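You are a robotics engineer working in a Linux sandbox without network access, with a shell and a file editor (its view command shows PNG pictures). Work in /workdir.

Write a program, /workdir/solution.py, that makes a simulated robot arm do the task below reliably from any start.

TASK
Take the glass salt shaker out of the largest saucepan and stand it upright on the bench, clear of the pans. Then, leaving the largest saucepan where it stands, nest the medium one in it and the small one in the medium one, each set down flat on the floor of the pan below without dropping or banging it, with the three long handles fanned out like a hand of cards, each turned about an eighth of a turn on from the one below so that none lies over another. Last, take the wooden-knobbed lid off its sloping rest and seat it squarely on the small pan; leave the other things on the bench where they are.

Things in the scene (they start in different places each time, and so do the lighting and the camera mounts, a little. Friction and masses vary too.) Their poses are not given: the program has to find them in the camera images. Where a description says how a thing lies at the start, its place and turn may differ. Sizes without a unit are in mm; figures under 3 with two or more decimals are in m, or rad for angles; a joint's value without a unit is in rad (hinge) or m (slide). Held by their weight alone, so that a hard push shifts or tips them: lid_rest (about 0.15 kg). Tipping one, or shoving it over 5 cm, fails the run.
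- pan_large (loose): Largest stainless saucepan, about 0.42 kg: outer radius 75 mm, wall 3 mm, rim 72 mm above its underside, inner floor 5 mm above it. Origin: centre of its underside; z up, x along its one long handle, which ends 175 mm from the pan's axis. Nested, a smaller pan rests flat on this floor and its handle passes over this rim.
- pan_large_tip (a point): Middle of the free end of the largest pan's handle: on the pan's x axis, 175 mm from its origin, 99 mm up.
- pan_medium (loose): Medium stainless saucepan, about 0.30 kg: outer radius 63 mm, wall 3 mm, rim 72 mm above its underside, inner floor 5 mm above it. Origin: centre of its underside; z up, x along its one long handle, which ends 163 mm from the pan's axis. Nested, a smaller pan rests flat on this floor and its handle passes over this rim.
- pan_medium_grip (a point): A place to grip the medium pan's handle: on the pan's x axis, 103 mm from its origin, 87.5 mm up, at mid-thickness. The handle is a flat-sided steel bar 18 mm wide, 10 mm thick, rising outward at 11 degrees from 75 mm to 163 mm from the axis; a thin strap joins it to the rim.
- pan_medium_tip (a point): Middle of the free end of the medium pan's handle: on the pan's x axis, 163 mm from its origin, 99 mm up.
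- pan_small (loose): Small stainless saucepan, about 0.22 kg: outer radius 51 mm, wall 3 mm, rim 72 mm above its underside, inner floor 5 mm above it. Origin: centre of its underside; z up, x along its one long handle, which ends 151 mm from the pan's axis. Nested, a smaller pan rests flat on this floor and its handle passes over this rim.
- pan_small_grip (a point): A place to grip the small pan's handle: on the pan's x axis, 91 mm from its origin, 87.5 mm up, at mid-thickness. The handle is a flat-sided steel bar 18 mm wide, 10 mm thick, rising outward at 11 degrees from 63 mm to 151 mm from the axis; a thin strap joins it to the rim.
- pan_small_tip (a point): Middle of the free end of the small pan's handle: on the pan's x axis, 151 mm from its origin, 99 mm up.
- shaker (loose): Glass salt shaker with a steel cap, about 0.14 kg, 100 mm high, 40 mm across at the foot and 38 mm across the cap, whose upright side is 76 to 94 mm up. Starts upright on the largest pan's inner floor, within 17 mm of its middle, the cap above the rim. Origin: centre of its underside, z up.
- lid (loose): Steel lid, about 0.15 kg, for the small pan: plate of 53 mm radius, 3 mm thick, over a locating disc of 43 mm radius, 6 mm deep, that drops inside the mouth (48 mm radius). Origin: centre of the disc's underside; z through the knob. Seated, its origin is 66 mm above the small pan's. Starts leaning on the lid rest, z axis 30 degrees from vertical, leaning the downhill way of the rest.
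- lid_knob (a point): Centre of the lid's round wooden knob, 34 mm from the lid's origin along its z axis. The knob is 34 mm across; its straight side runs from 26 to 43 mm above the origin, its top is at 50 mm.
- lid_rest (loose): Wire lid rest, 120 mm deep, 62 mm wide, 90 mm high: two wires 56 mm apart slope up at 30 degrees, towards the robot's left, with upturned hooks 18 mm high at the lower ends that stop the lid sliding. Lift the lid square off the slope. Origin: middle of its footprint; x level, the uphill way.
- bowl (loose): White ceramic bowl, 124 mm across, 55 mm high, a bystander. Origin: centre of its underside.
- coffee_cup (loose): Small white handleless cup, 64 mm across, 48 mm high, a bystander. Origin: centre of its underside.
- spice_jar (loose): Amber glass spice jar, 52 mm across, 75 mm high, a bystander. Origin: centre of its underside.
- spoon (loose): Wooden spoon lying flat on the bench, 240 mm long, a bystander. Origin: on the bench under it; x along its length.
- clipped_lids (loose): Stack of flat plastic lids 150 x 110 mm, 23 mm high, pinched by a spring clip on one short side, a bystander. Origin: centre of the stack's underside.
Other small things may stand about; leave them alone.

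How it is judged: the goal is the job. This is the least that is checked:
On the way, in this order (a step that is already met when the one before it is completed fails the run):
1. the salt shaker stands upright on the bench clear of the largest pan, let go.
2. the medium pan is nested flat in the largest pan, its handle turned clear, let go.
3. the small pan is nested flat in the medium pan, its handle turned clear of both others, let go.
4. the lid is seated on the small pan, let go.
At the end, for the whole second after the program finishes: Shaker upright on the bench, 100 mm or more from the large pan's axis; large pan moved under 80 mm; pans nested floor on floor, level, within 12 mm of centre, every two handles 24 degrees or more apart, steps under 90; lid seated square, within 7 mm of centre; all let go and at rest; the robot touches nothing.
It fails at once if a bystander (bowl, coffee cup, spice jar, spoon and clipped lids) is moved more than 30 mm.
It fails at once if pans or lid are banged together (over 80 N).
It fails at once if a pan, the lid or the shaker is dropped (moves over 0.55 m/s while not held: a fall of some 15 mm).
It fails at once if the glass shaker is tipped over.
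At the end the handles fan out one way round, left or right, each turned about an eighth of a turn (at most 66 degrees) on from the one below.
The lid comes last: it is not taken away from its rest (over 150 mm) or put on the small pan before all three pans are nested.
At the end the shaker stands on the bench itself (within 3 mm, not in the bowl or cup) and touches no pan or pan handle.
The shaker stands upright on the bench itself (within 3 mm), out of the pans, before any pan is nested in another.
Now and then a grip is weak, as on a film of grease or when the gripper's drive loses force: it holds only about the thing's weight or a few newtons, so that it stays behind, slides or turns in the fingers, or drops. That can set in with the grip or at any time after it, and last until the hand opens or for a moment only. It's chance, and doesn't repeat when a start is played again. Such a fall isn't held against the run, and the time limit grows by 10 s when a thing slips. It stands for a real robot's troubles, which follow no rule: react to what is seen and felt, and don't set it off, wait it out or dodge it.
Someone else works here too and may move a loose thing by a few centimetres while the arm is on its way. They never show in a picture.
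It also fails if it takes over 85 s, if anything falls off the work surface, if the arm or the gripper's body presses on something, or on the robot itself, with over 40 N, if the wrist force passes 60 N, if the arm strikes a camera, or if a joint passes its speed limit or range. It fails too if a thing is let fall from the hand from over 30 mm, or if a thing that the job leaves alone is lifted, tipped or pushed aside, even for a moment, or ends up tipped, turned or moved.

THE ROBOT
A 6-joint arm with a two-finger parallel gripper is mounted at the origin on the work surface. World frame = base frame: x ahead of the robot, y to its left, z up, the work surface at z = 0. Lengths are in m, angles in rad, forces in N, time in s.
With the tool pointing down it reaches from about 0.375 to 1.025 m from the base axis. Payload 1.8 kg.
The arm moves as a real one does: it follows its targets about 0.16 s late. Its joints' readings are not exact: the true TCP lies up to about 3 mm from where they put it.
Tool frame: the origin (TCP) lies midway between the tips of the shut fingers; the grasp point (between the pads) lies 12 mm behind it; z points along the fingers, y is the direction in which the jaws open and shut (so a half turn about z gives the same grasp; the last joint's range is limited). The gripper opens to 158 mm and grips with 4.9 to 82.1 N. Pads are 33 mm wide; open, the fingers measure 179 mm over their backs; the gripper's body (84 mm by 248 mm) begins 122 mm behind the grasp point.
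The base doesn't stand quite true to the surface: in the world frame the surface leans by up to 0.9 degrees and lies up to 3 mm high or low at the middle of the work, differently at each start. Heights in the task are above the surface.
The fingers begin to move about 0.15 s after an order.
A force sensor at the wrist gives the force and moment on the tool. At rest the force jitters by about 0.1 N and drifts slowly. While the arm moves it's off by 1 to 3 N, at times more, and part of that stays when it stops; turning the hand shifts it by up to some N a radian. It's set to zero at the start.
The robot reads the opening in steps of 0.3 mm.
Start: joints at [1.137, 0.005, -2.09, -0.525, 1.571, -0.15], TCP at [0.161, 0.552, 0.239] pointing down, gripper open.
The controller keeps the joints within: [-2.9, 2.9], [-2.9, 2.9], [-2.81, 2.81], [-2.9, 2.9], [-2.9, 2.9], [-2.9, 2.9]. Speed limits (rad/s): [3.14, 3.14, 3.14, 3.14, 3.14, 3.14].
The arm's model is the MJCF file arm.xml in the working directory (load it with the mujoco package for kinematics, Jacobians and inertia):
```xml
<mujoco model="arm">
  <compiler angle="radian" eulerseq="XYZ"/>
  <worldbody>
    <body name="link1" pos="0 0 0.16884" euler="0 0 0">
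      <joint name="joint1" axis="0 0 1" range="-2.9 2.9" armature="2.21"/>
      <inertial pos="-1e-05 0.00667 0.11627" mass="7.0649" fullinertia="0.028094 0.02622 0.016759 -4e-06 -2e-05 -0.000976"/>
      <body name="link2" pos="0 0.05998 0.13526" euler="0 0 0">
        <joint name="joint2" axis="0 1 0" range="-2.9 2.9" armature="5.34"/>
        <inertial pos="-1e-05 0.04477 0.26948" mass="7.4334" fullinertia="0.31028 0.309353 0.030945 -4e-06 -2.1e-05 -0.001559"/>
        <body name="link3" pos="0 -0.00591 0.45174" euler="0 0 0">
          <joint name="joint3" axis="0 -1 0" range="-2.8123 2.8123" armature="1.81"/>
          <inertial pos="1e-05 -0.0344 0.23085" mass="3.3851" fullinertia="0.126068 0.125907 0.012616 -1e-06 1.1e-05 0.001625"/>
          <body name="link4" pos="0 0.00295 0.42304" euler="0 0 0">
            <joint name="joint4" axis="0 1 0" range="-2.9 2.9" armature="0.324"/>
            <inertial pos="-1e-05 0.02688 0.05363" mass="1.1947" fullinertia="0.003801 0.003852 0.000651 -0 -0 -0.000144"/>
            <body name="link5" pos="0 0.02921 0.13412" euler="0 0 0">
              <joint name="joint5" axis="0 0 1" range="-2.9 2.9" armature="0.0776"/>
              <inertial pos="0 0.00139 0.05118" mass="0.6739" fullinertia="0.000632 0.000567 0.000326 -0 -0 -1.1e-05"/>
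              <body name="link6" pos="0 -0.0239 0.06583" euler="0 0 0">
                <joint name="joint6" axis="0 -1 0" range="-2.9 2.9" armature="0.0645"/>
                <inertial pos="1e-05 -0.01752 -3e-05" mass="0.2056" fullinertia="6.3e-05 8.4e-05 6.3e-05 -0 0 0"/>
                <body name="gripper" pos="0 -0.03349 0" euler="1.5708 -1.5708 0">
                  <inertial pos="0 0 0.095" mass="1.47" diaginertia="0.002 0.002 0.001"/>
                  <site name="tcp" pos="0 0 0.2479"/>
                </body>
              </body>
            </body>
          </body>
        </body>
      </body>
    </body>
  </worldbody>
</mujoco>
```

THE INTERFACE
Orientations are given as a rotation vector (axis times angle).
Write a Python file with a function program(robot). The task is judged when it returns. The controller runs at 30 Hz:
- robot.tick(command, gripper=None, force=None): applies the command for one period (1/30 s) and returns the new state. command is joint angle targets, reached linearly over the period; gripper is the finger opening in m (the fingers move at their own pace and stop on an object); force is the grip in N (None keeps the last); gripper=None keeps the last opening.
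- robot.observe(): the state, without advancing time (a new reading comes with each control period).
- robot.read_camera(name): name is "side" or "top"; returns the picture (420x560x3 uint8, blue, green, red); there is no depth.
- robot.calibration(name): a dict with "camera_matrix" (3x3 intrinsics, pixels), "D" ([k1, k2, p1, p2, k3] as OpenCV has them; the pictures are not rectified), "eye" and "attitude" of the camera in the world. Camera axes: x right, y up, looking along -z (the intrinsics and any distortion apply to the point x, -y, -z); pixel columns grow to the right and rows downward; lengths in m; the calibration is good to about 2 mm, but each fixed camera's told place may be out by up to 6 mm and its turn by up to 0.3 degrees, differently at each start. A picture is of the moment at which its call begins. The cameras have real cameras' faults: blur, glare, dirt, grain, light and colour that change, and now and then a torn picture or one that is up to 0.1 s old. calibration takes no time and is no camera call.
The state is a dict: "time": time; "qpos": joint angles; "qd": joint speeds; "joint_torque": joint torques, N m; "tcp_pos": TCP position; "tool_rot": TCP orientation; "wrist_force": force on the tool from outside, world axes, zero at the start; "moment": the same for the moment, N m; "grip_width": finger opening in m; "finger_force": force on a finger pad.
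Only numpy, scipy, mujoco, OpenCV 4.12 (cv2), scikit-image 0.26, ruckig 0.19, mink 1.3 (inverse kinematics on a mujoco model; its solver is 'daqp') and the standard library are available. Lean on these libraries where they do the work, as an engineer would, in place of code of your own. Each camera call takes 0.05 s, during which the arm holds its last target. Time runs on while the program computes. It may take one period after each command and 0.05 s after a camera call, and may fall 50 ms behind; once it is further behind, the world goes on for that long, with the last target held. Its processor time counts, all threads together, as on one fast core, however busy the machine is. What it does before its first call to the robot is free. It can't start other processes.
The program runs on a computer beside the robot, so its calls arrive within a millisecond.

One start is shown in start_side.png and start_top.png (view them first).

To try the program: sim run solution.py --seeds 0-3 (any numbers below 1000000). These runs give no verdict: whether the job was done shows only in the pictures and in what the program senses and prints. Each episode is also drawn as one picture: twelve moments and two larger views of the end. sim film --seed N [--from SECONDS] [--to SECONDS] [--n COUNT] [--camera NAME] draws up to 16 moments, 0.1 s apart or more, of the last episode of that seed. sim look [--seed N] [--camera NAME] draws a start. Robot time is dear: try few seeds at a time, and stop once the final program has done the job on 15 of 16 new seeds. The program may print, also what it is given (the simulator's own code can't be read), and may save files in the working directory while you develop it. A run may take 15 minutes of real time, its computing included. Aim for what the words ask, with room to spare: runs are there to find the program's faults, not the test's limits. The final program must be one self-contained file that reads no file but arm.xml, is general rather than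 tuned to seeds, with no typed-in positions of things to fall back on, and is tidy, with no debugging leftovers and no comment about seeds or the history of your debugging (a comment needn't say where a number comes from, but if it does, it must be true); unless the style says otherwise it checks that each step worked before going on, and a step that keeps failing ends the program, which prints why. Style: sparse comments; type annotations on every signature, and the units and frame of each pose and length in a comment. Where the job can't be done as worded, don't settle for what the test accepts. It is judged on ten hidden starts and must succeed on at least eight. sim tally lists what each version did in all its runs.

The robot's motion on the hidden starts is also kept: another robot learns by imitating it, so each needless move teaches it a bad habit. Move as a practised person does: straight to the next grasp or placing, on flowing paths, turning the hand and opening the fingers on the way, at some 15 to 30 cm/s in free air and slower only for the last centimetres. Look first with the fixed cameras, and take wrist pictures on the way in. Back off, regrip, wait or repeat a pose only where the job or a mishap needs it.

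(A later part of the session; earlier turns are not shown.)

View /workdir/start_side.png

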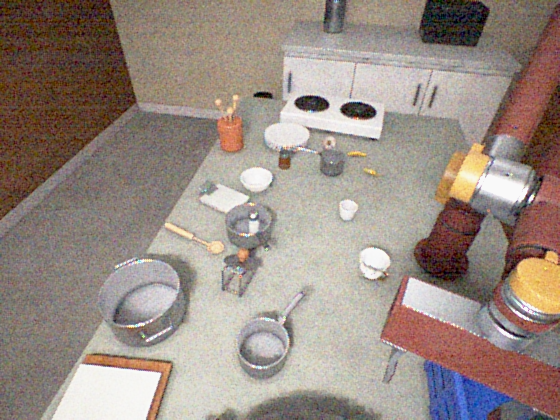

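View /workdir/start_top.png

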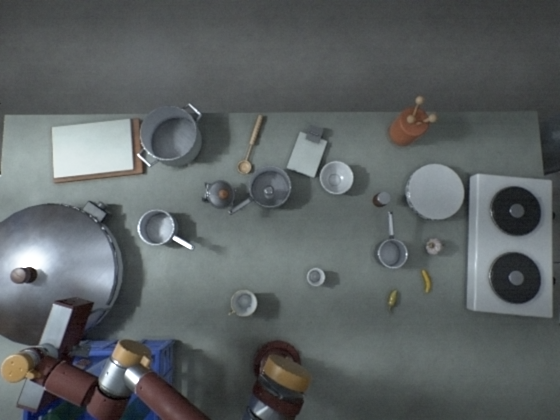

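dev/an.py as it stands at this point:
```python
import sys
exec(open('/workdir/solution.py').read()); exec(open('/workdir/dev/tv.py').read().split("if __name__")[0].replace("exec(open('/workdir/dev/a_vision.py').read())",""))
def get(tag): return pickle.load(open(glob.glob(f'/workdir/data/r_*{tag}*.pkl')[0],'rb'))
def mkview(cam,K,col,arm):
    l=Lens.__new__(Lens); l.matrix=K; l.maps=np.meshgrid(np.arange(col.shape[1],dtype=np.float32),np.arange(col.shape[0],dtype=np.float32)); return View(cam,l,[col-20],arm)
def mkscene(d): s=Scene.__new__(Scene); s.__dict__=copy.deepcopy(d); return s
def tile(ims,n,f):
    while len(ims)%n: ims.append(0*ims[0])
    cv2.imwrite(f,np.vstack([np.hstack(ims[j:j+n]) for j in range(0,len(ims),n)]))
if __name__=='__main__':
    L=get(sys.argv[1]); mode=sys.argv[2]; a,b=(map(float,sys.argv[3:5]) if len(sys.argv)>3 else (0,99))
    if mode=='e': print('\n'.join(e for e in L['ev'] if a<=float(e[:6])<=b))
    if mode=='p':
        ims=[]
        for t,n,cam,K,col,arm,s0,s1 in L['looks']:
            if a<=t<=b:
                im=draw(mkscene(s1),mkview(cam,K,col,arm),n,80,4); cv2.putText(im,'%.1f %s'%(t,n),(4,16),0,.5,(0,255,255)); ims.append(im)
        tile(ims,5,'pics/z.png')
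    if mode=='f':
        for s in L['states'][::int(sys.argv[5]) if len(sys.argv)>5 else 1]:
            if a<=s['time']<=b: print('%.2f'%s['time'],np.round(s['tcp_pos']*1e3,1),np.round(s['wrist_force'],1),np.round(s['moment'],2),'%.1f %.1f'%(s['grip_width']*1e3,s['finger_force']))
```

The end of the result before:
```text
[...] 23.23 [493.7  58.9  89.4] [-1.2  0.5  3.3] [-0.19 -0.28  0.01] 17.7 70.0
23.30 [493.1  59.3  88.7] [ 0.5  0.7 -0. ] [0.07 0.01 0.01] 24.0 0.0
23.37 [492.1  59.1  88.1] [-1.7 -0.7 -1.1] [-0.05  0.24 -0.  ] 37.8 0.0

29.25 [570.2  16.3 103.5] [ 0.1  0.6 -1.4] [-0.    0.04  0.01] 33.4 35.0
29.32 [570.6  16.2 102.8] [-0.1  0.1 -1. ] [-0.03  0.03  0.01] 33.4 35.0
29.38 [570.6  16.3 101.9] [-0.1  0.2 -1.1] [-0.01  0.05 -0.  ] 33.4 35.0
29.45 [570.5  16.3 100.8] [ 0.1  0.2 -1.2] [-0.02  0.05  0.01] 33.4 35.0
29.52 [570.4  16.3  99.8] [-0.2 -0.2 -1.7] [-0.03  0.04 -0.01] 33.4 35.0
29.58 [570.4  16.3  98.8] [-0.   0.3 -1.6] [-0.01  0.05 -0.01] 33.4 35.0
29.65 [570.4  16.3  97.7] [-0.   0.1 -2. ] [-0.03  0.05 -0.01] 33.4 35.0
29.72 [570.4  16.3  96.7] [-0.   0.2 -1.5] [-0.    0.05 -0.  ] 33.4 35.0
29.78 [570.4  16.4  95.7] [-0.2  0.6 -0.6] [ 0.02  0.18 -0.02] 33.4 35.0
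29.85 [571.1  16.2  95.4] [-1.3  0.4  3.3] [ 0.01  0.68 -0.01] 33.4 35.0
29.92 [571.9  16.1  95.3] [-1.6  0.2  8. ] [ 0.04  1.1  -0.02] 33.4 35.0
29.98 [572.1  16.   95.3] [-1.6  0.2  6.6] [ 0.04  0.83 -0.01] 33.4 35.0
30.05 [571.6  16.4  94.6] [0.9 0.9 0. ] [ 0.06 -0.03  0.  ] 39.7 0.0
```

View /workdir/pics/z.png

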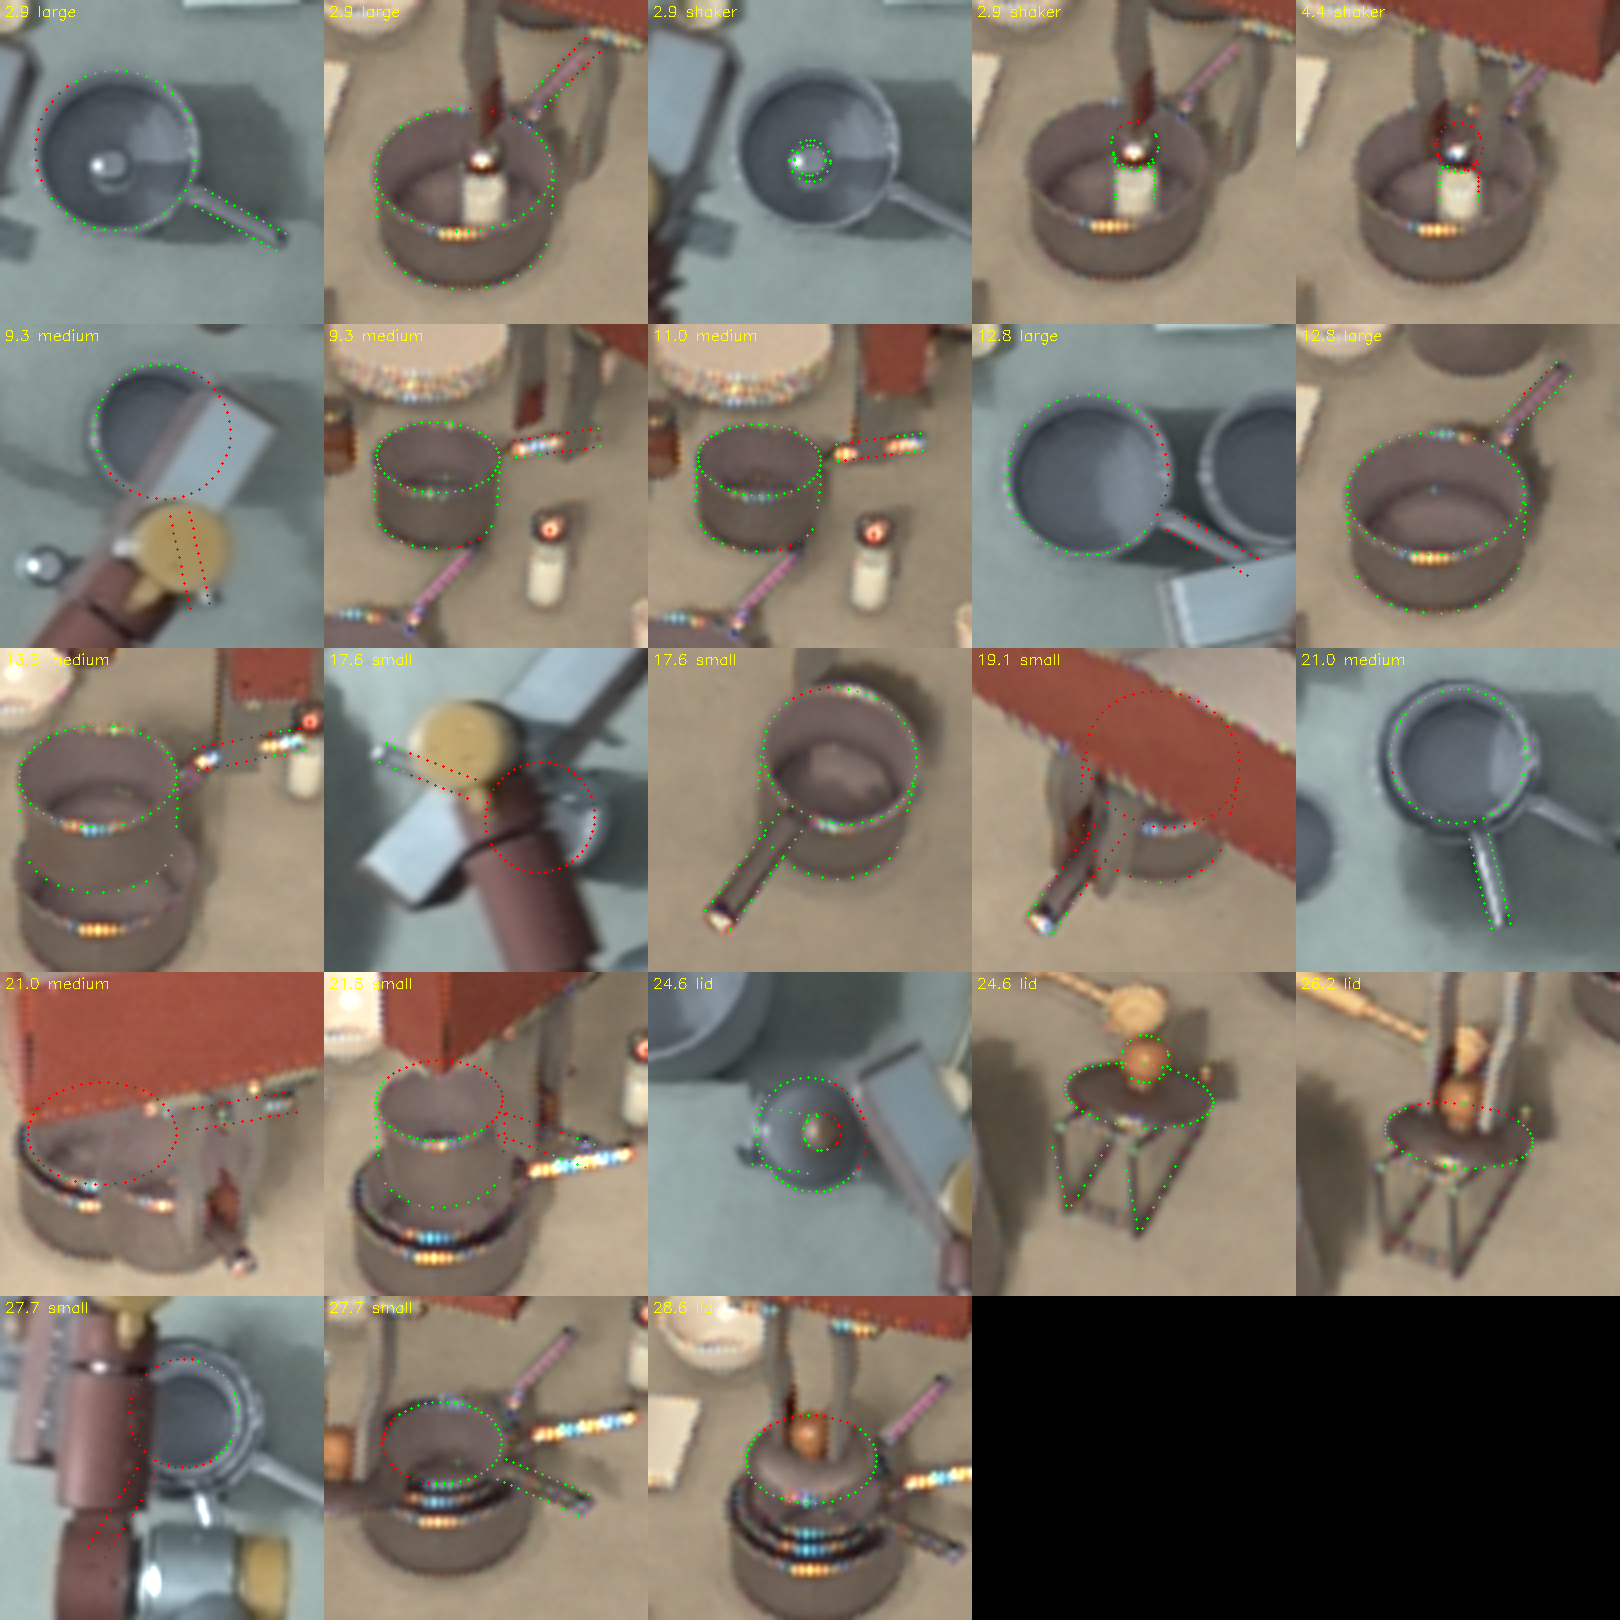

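```bash
cd /workdir; cat > dev/x.py <<'E'
exec(open('/workdir/dev/an.py').read().split("if __name__=='__main__':\n    L=get")[0])
L=get('600193064779')
for t,n,cam,K,col,arm,s0,s1 in L['looks']:
    s=mkscene(s1); tb=s.terms('bench'); print('%.1f'%t,n,s.pose['bench'][2],np.sqrt(np.diag(s.cov)[tb][2:5]),np.sqrt(np.diag(s.cov)[s.terms(n)])*1e3)
ims=[]
for t,n,cam,K,col,arm,s0,s1 in L['looks']:
    if abs(t-21.8)<.1 or abs(t-13.7)<.1:
        v=mkview(cam,K,col,arm); s=mkscene(s0); a=s.pose[n].copy(); ims.append(draw(s,v,n,70,8))
        st=min(L['states'],key=lambda x:abs(x['time']-t)); hand=pose_of(st['tcp_pos'],st['tool_rot'])@pose_of(-.012*UP)
        for p in range(-8,9,1):
            T=hand@pose_of(rotvec=(0,np.radians(p),0))@np.linalg.inv(hand)@a; P=variants(T,disc_grid(.008,.001),np.zeros(1)); e=s.judge(n,[v],P)[0]; print(p,e.max(),(P[e.argmax()]-a)[:3,3]*1e3)
        ims.append(draw(mkscene(s1),v,n,70,8))
tile(ims,2,'pics/z.png')
m=mujoco.MjModel.from_xml_path('arm.xml'); d=mujoco.MjData(m)
for i,s in enumerate(L['states']):
    if i%2==0 and (18.6<s['time']<20 or 21.4<s['time']<23.2 or 28.2<s['time']<29.8):
        d.qpos[:]=L['states'][i-4]['cmd']; mujoco.mj_kinematics(m,d); print('%.2f'%s['time'],s['tcp_pos']*1e3,np.round((s['tcp_pos']-d.site_xpos[0])*1e3,1),np.round((s['qpos']-d.qpos)*1e3,1),np.round(s['wrist_force'],1),np.round(s['moment'],2),round(s['finger_force']))
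E
python dev/x.py
```

View /workdir/pics/z.png

```text
2.9 large [ 0.014 -0.005  1.    -0.002] [0.002 0.003 0.004] [1.944 1.925 1.672 4.213 3.905 4.374]
2.9 large [ 0.016 -0.005  1.    -0.002] [0.002 0.003 0.004] [1.917 1.899 1.667 4.115 3.832 4.212]
2.9 shaker [ 0.016 -0.005  1.    -0.002] [0.002 0.003 0.004] [ 1.91   1.968  1.686  3.997  4.792 60.   ]
2.9 shaker [ 0.016 -0.005  1.    -0.002] [0.002 0.003 0.004] [ 1.881  1.95   1.684  3.991  4.711 60.   ]
4.4 shaker [ 0.016 -0.005  1.    -0.002] [0.002 0.003 0.004] [  0.845   2.054   1.751   8.685   5.325 116.593]
9.3 medium [ 0.017 -0.003  1.    -0.002] [0.002 0.003 0.003] [ 2.061  2.232  1.924  3.362  3.647 50.348]
9.3 medium [ 0.018 -0.003  1.    -0.002] [0.002 0.002 0.003] [ 1.814  2.142  1.912  3.219  3.612 24.605]
11.0 medium [ 0.019 -0.003  1.    -0.002] [0.002 0.002 0.003] [1.802 0.809 2.032 4.694 6.395 4.82 ]
12.8 large [ 0.019 -0.003  1.    -0.002] [0.002 0.002 0.003] [1.663 1.316 1.657 3.614 3.027 4.076]
12.8 large [ 0.019 -0.003  1.    -0.002] [0.002 0.002 0.003] [1.646 1.291 1.654 3.555 2.98  3.816]
13.8 medium [ 0.019 -0.002  1.    -0.002] [0.002 0.002 0.003] [1.647 1.088 2.063 5.108 6.849 5.427]
17.6 small [ 0.019 -0.001  1.    -0.002] [0.002 0.002 0.003] [1.599 1.393 1.821 3.62  2.88  4.269]
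17.6 small [ 0.019 -0.001  1.    -0.002] [0.002 0.002 0.003] [1.547 1.334 1.798 3.579 2.862 3.558]
19.1 small [ 0.019 -0.001  1.    -0.002] [0.002 0.002 0.003] [1.835 0.799 2.004 4.973 8.472 4.938]
21.0 medium [ 0.019 -0.001  1.    -0.002] [0.002 0.002 0.003] [1.441 1.008 1.662 3.137 3.873 4.572]
21.0 medium [ 0.019 -0.001  1.    -0.002] [0.002 0.002 0.003] [1.441 1.008 1.662 3.137 3.873 4.572]
21.8 small [ 0.02  -0.002  1.    -0.002] [0.002 0.002 0.003] [1.255 1.057 1.974 5.784 8.497 5.318]
24.6 lid [ 0.022 -0.005  1.    -0.002] [0.002 0.002 0.003] [ 1.368  1.06   1.685  6.254  9.625 13.749]
24.6 lid [ 0.023 -0.005  1.    -0.002] [0.002 0.002 0.003] [ 1.348  0.985  1.631  5.173  8.095 10.462]
26.2 lid [ 0.023 -0.005  1.    -0.002] [0.002 0.002 0.003] [  1.497   0.497   1.65    4.793  10.695 100.543]
27.7 small [ 0.022 -0.005  1.    -0.002] [0.002 0.002 0.003] [1.176 0.99  1.662 3.434 4.025 5.896]
27.7 small [ 0.022 -0.005  1.    -0.002] [0.002 0.002 0.003] [1.027 0.946 1.659 3.417 3.907 5.224]
28.6 lid [ 0.022 -0.004  1.    -0.003] [0.001 0.002 0.003] [  1.381   0.76    1.757   5.556  11.822 100.585]
-8 0.57691646 [ -6.508  -8.651 -13.972]
-7 0.798156 [ -4.844  -8.165 -12.327]
-6 0.97348094 [ -3.207  -7.688 -10.652]
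-5 1.0348064 [-2.599 -4.219 -8.947]
-4 1.1638983 [-1.02  -3.758 -7.213]
-3 1.2194504 [-0.47  -1.306 -5.451]
-2 1.2298814 [ 0.051  1.138 -3.661]
-1 1.2540879 [ 1.541  2.574 -1.844]
0 1.2168076 [1. 4. 0.]
1 1.1832154 [3.428 5.417 1.87 ]
2 1.1468184 [4.825 4.826 3.766]
3 1.0922385 [4.189 9.225 5.688]
4 0.99993247 [4.521 8.615 7.633]
5 0.8252755 [6.82  9.996 9.603]
6 0.5522432 [ 8.086 10.366 11.596]
7 0.25935647 [ 9.319 10.728 13.612]
8 0.17836082 [ 5.517 -0.921 15.649]
-8 0.2182258 [ 1.554 -5.517 13.65 ]
-7 0.25988385 [ 1.452 -6.879 11.861]
-6 0.31161463 [ 2.323  1.774 10.095]
-5 0.42525473 [1.167 2.442 8.352]
-4 0.54266423 [-1.015  2.125  6.632]
-3 0.619414 [-2.223  2.823  4.937]
-2 0.6448875 [-3.457  2.534  3.266]
-1 0.6627903 [-4.716  4.26   1.62 ]
0 0.6610888 [-6.  4. -0.]
1 0.68905276 [-7.309  5.753 -1.594]
2 0.6900586 [-7.641  1.52  -3.161]
3 0.69379276 [-8.998  3.3   -4.702]
4 0.67544955 [-9.377  4.093 -6.215]
5 0.67238116 [-9.78   2.899 -7.699]
6 0.66705805 [-9.205  1.717 -9.156]
7 0.62083614 [ -9.652  -0.453 -10.583]
8 0.55768776 [ -9.12   -0.61  -11.981]
18.65 [409.669 407.574  71.462] [ 0.8 -0.1  0.8] [-1.1 -1.3  2.5  4.7  0.2  0. ] [ 0.1  0.1 -0.5] [-0.01  0.04 -0.01] 0
18.72 [409.965 407.872  71.526] [1.1 0.2 0.9] [-1.  -0.7  2.   2.   0.3  0. ] [-0.   0.1 -0.3] [-0.01  0.04 -0.  ] 0
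18.78 [409.934 408.009  71.6  ] [1.1 0.3 1. ] [-0.6 -0.7  1.7  0.9 -0.1  0. ] [ 0.1 -0.  -0.2] [-0.01  0.01 -0.01] 0
18.85 [409.525 408.084  71.441] [0.7 0.4 0.8] [-0.1 -0.7  1.1  0.5  0.   0. ] [-0.2 -0.  -0.2] [ 0.    0.05 -0.  ] 0
18.92 [409.147 408.15   71.268] [0.3 0.5 0.6] [ 0.  -0.7  0.7  0.4  0.6  0.2] [ 0.   0.5 -0.2] [ 0.14  0.05 -0.01] 5
18.98 [409.047 408.201  71.284] [0.2 0.5 0.7] [ 0.3 -0.8  0.5  0.2  0.5 -0.1] [0.  0.1 0.4] [ 0.07  0.14 -0.  ] 70
19.05 [409.067 408.193  71.276] [0.2 0.5 0.6] [ 0.2 -0.8  0.5  0.   0.6 -0.1] [0.  0.1 0.2] [ 0.07  0.16 -0.  ] 70
19.17 [408.927 408.303  71.247] [0.1 0.6 0.6] [ 0.4 -0.7  0.4 -0.1  0.9  0. ] [-0.4 -0.   1. ] [ 0.06  0.25 -0.03] 19
19.23 [408.936 408.344  71.137] [0.1 0.7 0.5] [ 0.3 -0.4  0.5 -0.2  1.1 -0. ] [-0.5  0.3  1.3] [ 0.12  0.22 -0.03] 16
19.30 [408.925 408.292  71.125] [0.1 0.6 0.1] [ 0.3  0.5  0.2 -1.3  0.9 -0. ] [-0.4  0.4  1.2] [ 0.15  0.23 -0.05] 16
19.37 [408.797 407.982  71.191] [-0.1  0.3 -1.7] [ 0.2  4.4 -0.8 -5.6  0.5 -0.1] [ 0.6  1.1 -0.7] [ 0.31 -0.03 -0.01] 16
19.43 [407.077 405.655  72.751] [-1.8 -2.  -4.7] [-0.2  7.  -3.7 -4.7 -1.5 -0.3] [ 0.3 -0.5 -2.2] [ 0.   -0.07  0.01] 16
19.50 [404.689 404.056  77.979] [-4.2 -3.6 -7.4] [ 0.1  8.9 -7.5 -4.5 -1.5 -0.2] [-0.1 -1.6 -4. ] [-0.13  0.13 -0.  ] 16
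19.57 [404.208 404.311  87.533] [-4.6 -3.4 -8.8] [ 0.1 11.2 -9.  -8.3  0.  -0.1] [ 0.   1.6 -1.7] [ 0.22  0.14 -0.01] 70
19.63 [405.214 404.572  99.95 ] [-3.6 -3.1 -9. ] [  0.2  12.7  -9.4 -12.4  -1.3  -0.2] [ 1.  -0.4 -2.2] [ 0.07 -0.05 -0.01] 70
19.70 [405.779 405.128 113.178] [-3.1 -2.5 -9.1] [  0.3  13.4  -9.7 -15.3  -1.1  -0.2] [ 1.8  0.2 -2.2] [ 0.15 -0.1   0.02] 70
19.77 [405.833 405.301 126.367] [-3.  -2.4 -9.3] [  0.3  13.1 -10.5 -16.3  -0.8  -0.2] [ 0.6 -1.2 -1. ] [ 0.16 -0.01  0.  ] 70
19.83 [405.928 405.245 139.534] [-2.9 -2.4 -9.4] [  0.2  12.7 -11.3 -16.8  -1.   -0.2] [ 1.6 -1.9 -2.3] [ 0.14 -0.02  0.01] 70
19.90 [405.962 405.446 152.644] [-2.9 -2.2 -9.5] [  0.3  12.2 -12.1 -17.7  -0.7  -0.6] [-0.2  0.5 -1.7] [ 0.18 -0.    0.  ] 70
19.97 [406.171 405.469 165.07 ] [-2.8 -1.7 -9.1] [  1.1  11.3 -12.5 -18.6  -1.   -2.2] [-1.  -0.2 -0.7] [ 0.15 -0.03 -0.01] 70
21.47 [481.429  79.286 184.141] [-3.7  7.9  2.7] [ 20.2 -10.5  -0.6  10.3  -6.1  34.5] [-0.1 -0.3 -1.5] [-0.13  0.09 -0.01] 70
21.53 [483.058  71.26  179.938] [-4.1  6.6  2.2] [ 16.8 -10.8  -0.8  12.4  -5.6  27.5] [-1.6 -1.1 -3. ] [-0.08  0.12  0.01] 70
21.60 [483.826  66.64  177.066] [-4.2  5.1  1.4] [13.4 -9.6 -1.4 12.2 -5.3 18.8] [-1.4 -0.9 -2.4] [-0.04  0.17 -0.  ] 70
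21.67 [484.829  64.797 176.085] [-3.5  4.1  0.8] [10.4 -7.5 -1.8  8.9 -3.5 10.5] [-1.4 -0.2 -2.5] [0.05 0.21 0.01] 70
21.73 [486.26   63.773 176.19 ] [-2.1  3.2  0.9] [ 7.7 -5.5 -1.4  4.9 -2.2  4.6] [-0.4  0.2 -1.5] [0.08 0.13 0.01] 70
21.90 [486.817  62.146 175.097] [-1.5  1.5 -0.2] [ 3.6 -2.4 -1.6  2.1 -1.   0.6] [-0.9  0.4 -2.6] [0.07 0.21 0.01] 70
21.97 [487.773  61.594 175.158] [-0.6  1.  -0.1] [ 2.7 -1.  -1.7 -1.5 -1.2  0.5] [-1.5  0.2 -2.4] [ 0.05  0.29 -0.  ] 70
22.03 [490.131  61.39  175.1  ] [1.2 1.  1.4] [ 1.7 -0.9  0.8 -2.3  0.8 -0.8] [-0.7  0.2 -1.7] [0.06 0.14 0.01] 70
22.10 [491.732  61.333 172.279] [1.8 1.4 2.3] [ 0.6 -1.8  3.2  1.   3.8 -3.1] [-0.4  0.5 -0.9] [0.15 0.12 0.03] 70
22.17 [491.63   60.504 166.105] [0.9 0.8 2.4] [-0.5 -3.6  4.2  7.2  3.7 -4.2] [-0.9 -0.8 -2.7] [0.05 0.23 0.  ] 70
22.23 [491.349  60.299 158.672] [0.5 0.7 2.5] [-0.7 -4.9  4.   9.   3.4 -3.8] [-1.3 -0.  -2.3] [0.09 0.26 0.01] 70
22.30 [491.449  60.234 151.025] [0.6 0.6 2.8] [-0.7 -5.8  4.   9.4  3.2 -3.5] [-2.1  0.3 -1.8] [0.11 0.22 0.01] 70
22.37 [491.611  60.033 143.199] [0.8 0.4 3. ] [-0.7 -6.1  4.2  9.6  2.6 -3.3] [-1.7  1.  -2.2] [0.06 0.23 0.01] 70
22.43 [491.692  60.127 135.235] [0.9 0.5 3. ] [-0.7 -6.3  4.2  9.9  2.9 -3.3] [-1.3 -0.3 -1.8] [ 0.1   0.23 -0.  ] 70
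22.50 [491.787  60.035 127.252] [0.9 0.4 3.1] [-0.7 -6.5  4.3 10.   2.7 -3.2] [-1.5 -0.2 -1.6] [0.08 0.24 0.01] 70
22.57 [491.918  60.097 119.297] [1.1 0.5 3.1] [-0.7 -6.6  4.4 10.2  2.8 -3.2] [-1.2  0.1 -1.6] [0.1  0.23 0.01] 70
22.63 [491.971  60.041 111.373] [1.1 0.4 3.2] [-0.7 -7.   4.5 10.8  2.7 -3.2] [-0.8  0.  -1.5] [0.09 0.22 0.02] 70
22.70 [491.73   60.041 103.829] [0.9 0.4 3. ] [-0.8 -7.3  4.5 12.   2.8 -3.2] [-0.9 -0.1 -1.8] [0.1  0.22 0.  ] 70
22.77 [491.23   60.046  97.581] [0.4 0.4 2.4] [-0.8 -6.6  4.  12.5  2.8 -3.2] [-0.5  0.8 -3.7] [ 0.08  0.25 -0.01] 70
22.83 [490.959  59.829  93.614] [0.1 0.2 1.4] [-0.8 -4.2  3.   9.4  1.9 -2.2] [-1.  -0.2 -3.4] [ 0.1   0.26 -0.01] 70
22.90 [491.319  59.659  91.751] [0.5 0.  1. ] [-0.8 -2.3  2.3  5.3  1.4 -1.7] [-1.4  0.3 -2.3] [0.09 0.29 0.01] 70
22.97 [492.189  59.431  91.156] [ 1.4 -0.2  1.4] [-0.7 -1.8  2.3  2.   0.7 -1.3] [-0.9  0.1 -0.7] [ 0.03  0.15 -0.01] 70
23.03 [492.748  59.283  90.576] [ 1.9 -0.3  1.9] [-0.7 -1.9  2.3  0.3  0.3 -1. ] [-1.   0.2  0.4] [-0.01  0.08  0.  ] 70
23.10 [493.157  59.162  89.995] [ 2.3 -0.5  2.3] [-0.6 -2.2  2.3 -0.9 -0.1 -0.7] [-2.   0.7  2. ] [-0.08  0.01 -0.02] 70
23.17 [493.573  59.017  89.379] [ 2.7 -0.6  2.7] [-0.6 -2.5  2.5 -1.7 -0.6 -0.5] [-1.9  0.5  4.1] [-0.15 -0.13 -0.01] 70
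28.22 [572.428  22.807 143.175] [1.3 5.6 6. ] [  1.7 -11.3   4.1  11.9  15.7   2. ] [ 0.4  0.  -1.3] [-0.02 -0.02  0.  ] 35
28.28 [571.818  18.826 138.168] [1.4 3.3 5.9] [  0.7 -11.    3.9  10.8  10.    1.3] [-0.1 -1.  -1.5] [-0.15  0.02 -0.01] 35
28.35 [570.061  17.497 132.888] [-0.3  2.3  3.3] [ 0.3 -7.9  1.9 10.1  6.9  0.7] [-0.8  0.  -2. ] [-0.02  0.09 -0.  ] 35
28.42 [569.507  16.82  130.252] [-0.8  1.7  1.4] [ 0.3 -4.7  0.5  7.   4.6  0.3] [-0.1  0.4 -2.2] [ 0.    0.11 -0.01] 35
28.48 [570.307  16.144 129.902] [-0.   1.   1.1] [ 0.2 -2.7  0.7  3.3  2.9  0.2] [ 0.1  0.3 -1.7] [-0.03  0.03  0.01] 35
28.65 [570.618  15.633 129.371] [0.3 0.5 0.6] [ 0.2 -0.9  0.6  1.   1.3  0. ] [-0.2 -0.  -2.1] [-0.01  0.07  0.  ] 35
28.72 [570.919  15.652 129.344] [0.6 0.5 0.6] [ 0.1 -0.4  0.6 -0.4  1.6 -0.5] [ 0.2  0.7 -1.5] [ 0.04  0.02 -0.01] 35
28.78 [571.056  15.007 128.508] [ 0.8 -0.7  0.8] [ 0.5 -0.3  0.7 -1.4 -2.9 -0. ] [-0.1 -0.1 -0.3] [-0.08  0.07  0.  ] 35
28.85 [571.155  15.382 125.904] [ 0.9 -0.9  1.2] [ 0.8 -0.8  1.1 -0.8 -4.1  0.7] [-0.2 -0.1 -0.9] [-0.03  0.02  0.  ] 35
28.92 [570.869  15.905 121.416] [ 0.6 -0.5  1.5] [ 0.6 -2.2  1.3  1.6 -2.7  0.5] [-0.4  0.5 -1.9] [0.01 0.04 0.  ] 35
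28.98 [570.244  15.928 115.731] [-0.  -0.5  1.4] [ 0.1 -3.   1.3  4.3 -1.8  0.2] [ 0.1 -0.5 -1.4] [-0.04  0.05  0.  ] 35
29.05 [569.576  16.156 110.211] [-0.7 -0.3  0.9] [-0.1 -3.2  1.   6.2 -1.   0.1] [-0.1  0.1 -2.3] [-0.02  0.06 -0.01] 35
29.12 [569.149  16.265 106.175] [-1.1 -0.2  0.3] [-0.2 -2.5  0.6  6.5 -0.7  0. ] [-0.1 -0.4 -2.5] [-0.02  0.07  0.  ] 35
29.18 [569.431  16.296 104.212] [-0.8 -0.2 -0.1] [-0.2 -1.   0.3  3.9 -0.5  0. ] [-0.4  0.2 -2.5] [-0.01  0.07 -0.  ] 35
29.25 [570.182  16.306 103.498] [-0.1 -0.1  0.2] [-0.1 -0.6  0.6  1.8 -0.3  0. ] [ 0.1  0.6 -1.4] [-0.    0.04  0.01] 35
29.32 [570.612  16.219 102.844] [ 0.4 -0.2  0.6] [-0.2 -0.7  0.8  0.9 -0.3 -0. ] [-0.1  0.1 -1. ] [-0.03  0.03  0.01] 35
29.38 [570.604  16.288 101.892] [ 0.4 -0.2  0.6] [-0.1 -0.8  0.7  0.8 -0.2 -0. ] [-0.1  0.2 -1.1] [-0.01  0.05 -0.  ] 35
29.45 [570.486  16.305 100.831] [ 0.2 -0.1  0.5] [-0.1 -0.9  0.5  0.8 -0.1 -0. ] [ 0.1  0.2 -1.2] [-0.02  0.05  0.01] 35
29.52 [570.437  16.306  99.798] [ 0.2 -0.1  0.5] [-0.1 -0.9  0.4  0.8 -0.1 -0. ] [-0.2 -0.2 -1.7] [-0.03  0.04 -0.01] 35
29.58 [570.424  16.342  98.777] [ 0.2 -0.1  0.5] [-0.1 -0.9  0.4  0.8 -0.  -0. ] [-0.   0.3 -1.6] [-0.01  0.05 -0.01] 35
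29.65 [570.392  16.329  97.733] [ 0.1 -0.1  0.4] [-0.1 -0.8  0.4  0.8 -0.1 -0. ] [-0.   0.1 -2. ] [-0.03  0.05 -0.01] 35
29.72 [570.358  16.346  96.687] [ 0.1 -0.1  0.4] [-0.1 -0.8  0.3  0.8 -0.1 -0. ] [-0.   0.2 -1.5] [-0.    0.05 -0.  ] 35
29.78 [570.4    16.379  95.709] [ 0.2 -0.1  0.4] [-0.1 -0.7  0.3  0.7  0.1  0.1] [-0.2  0.6 -0.6] [ 0.02  0.18 -0.02] 35
```

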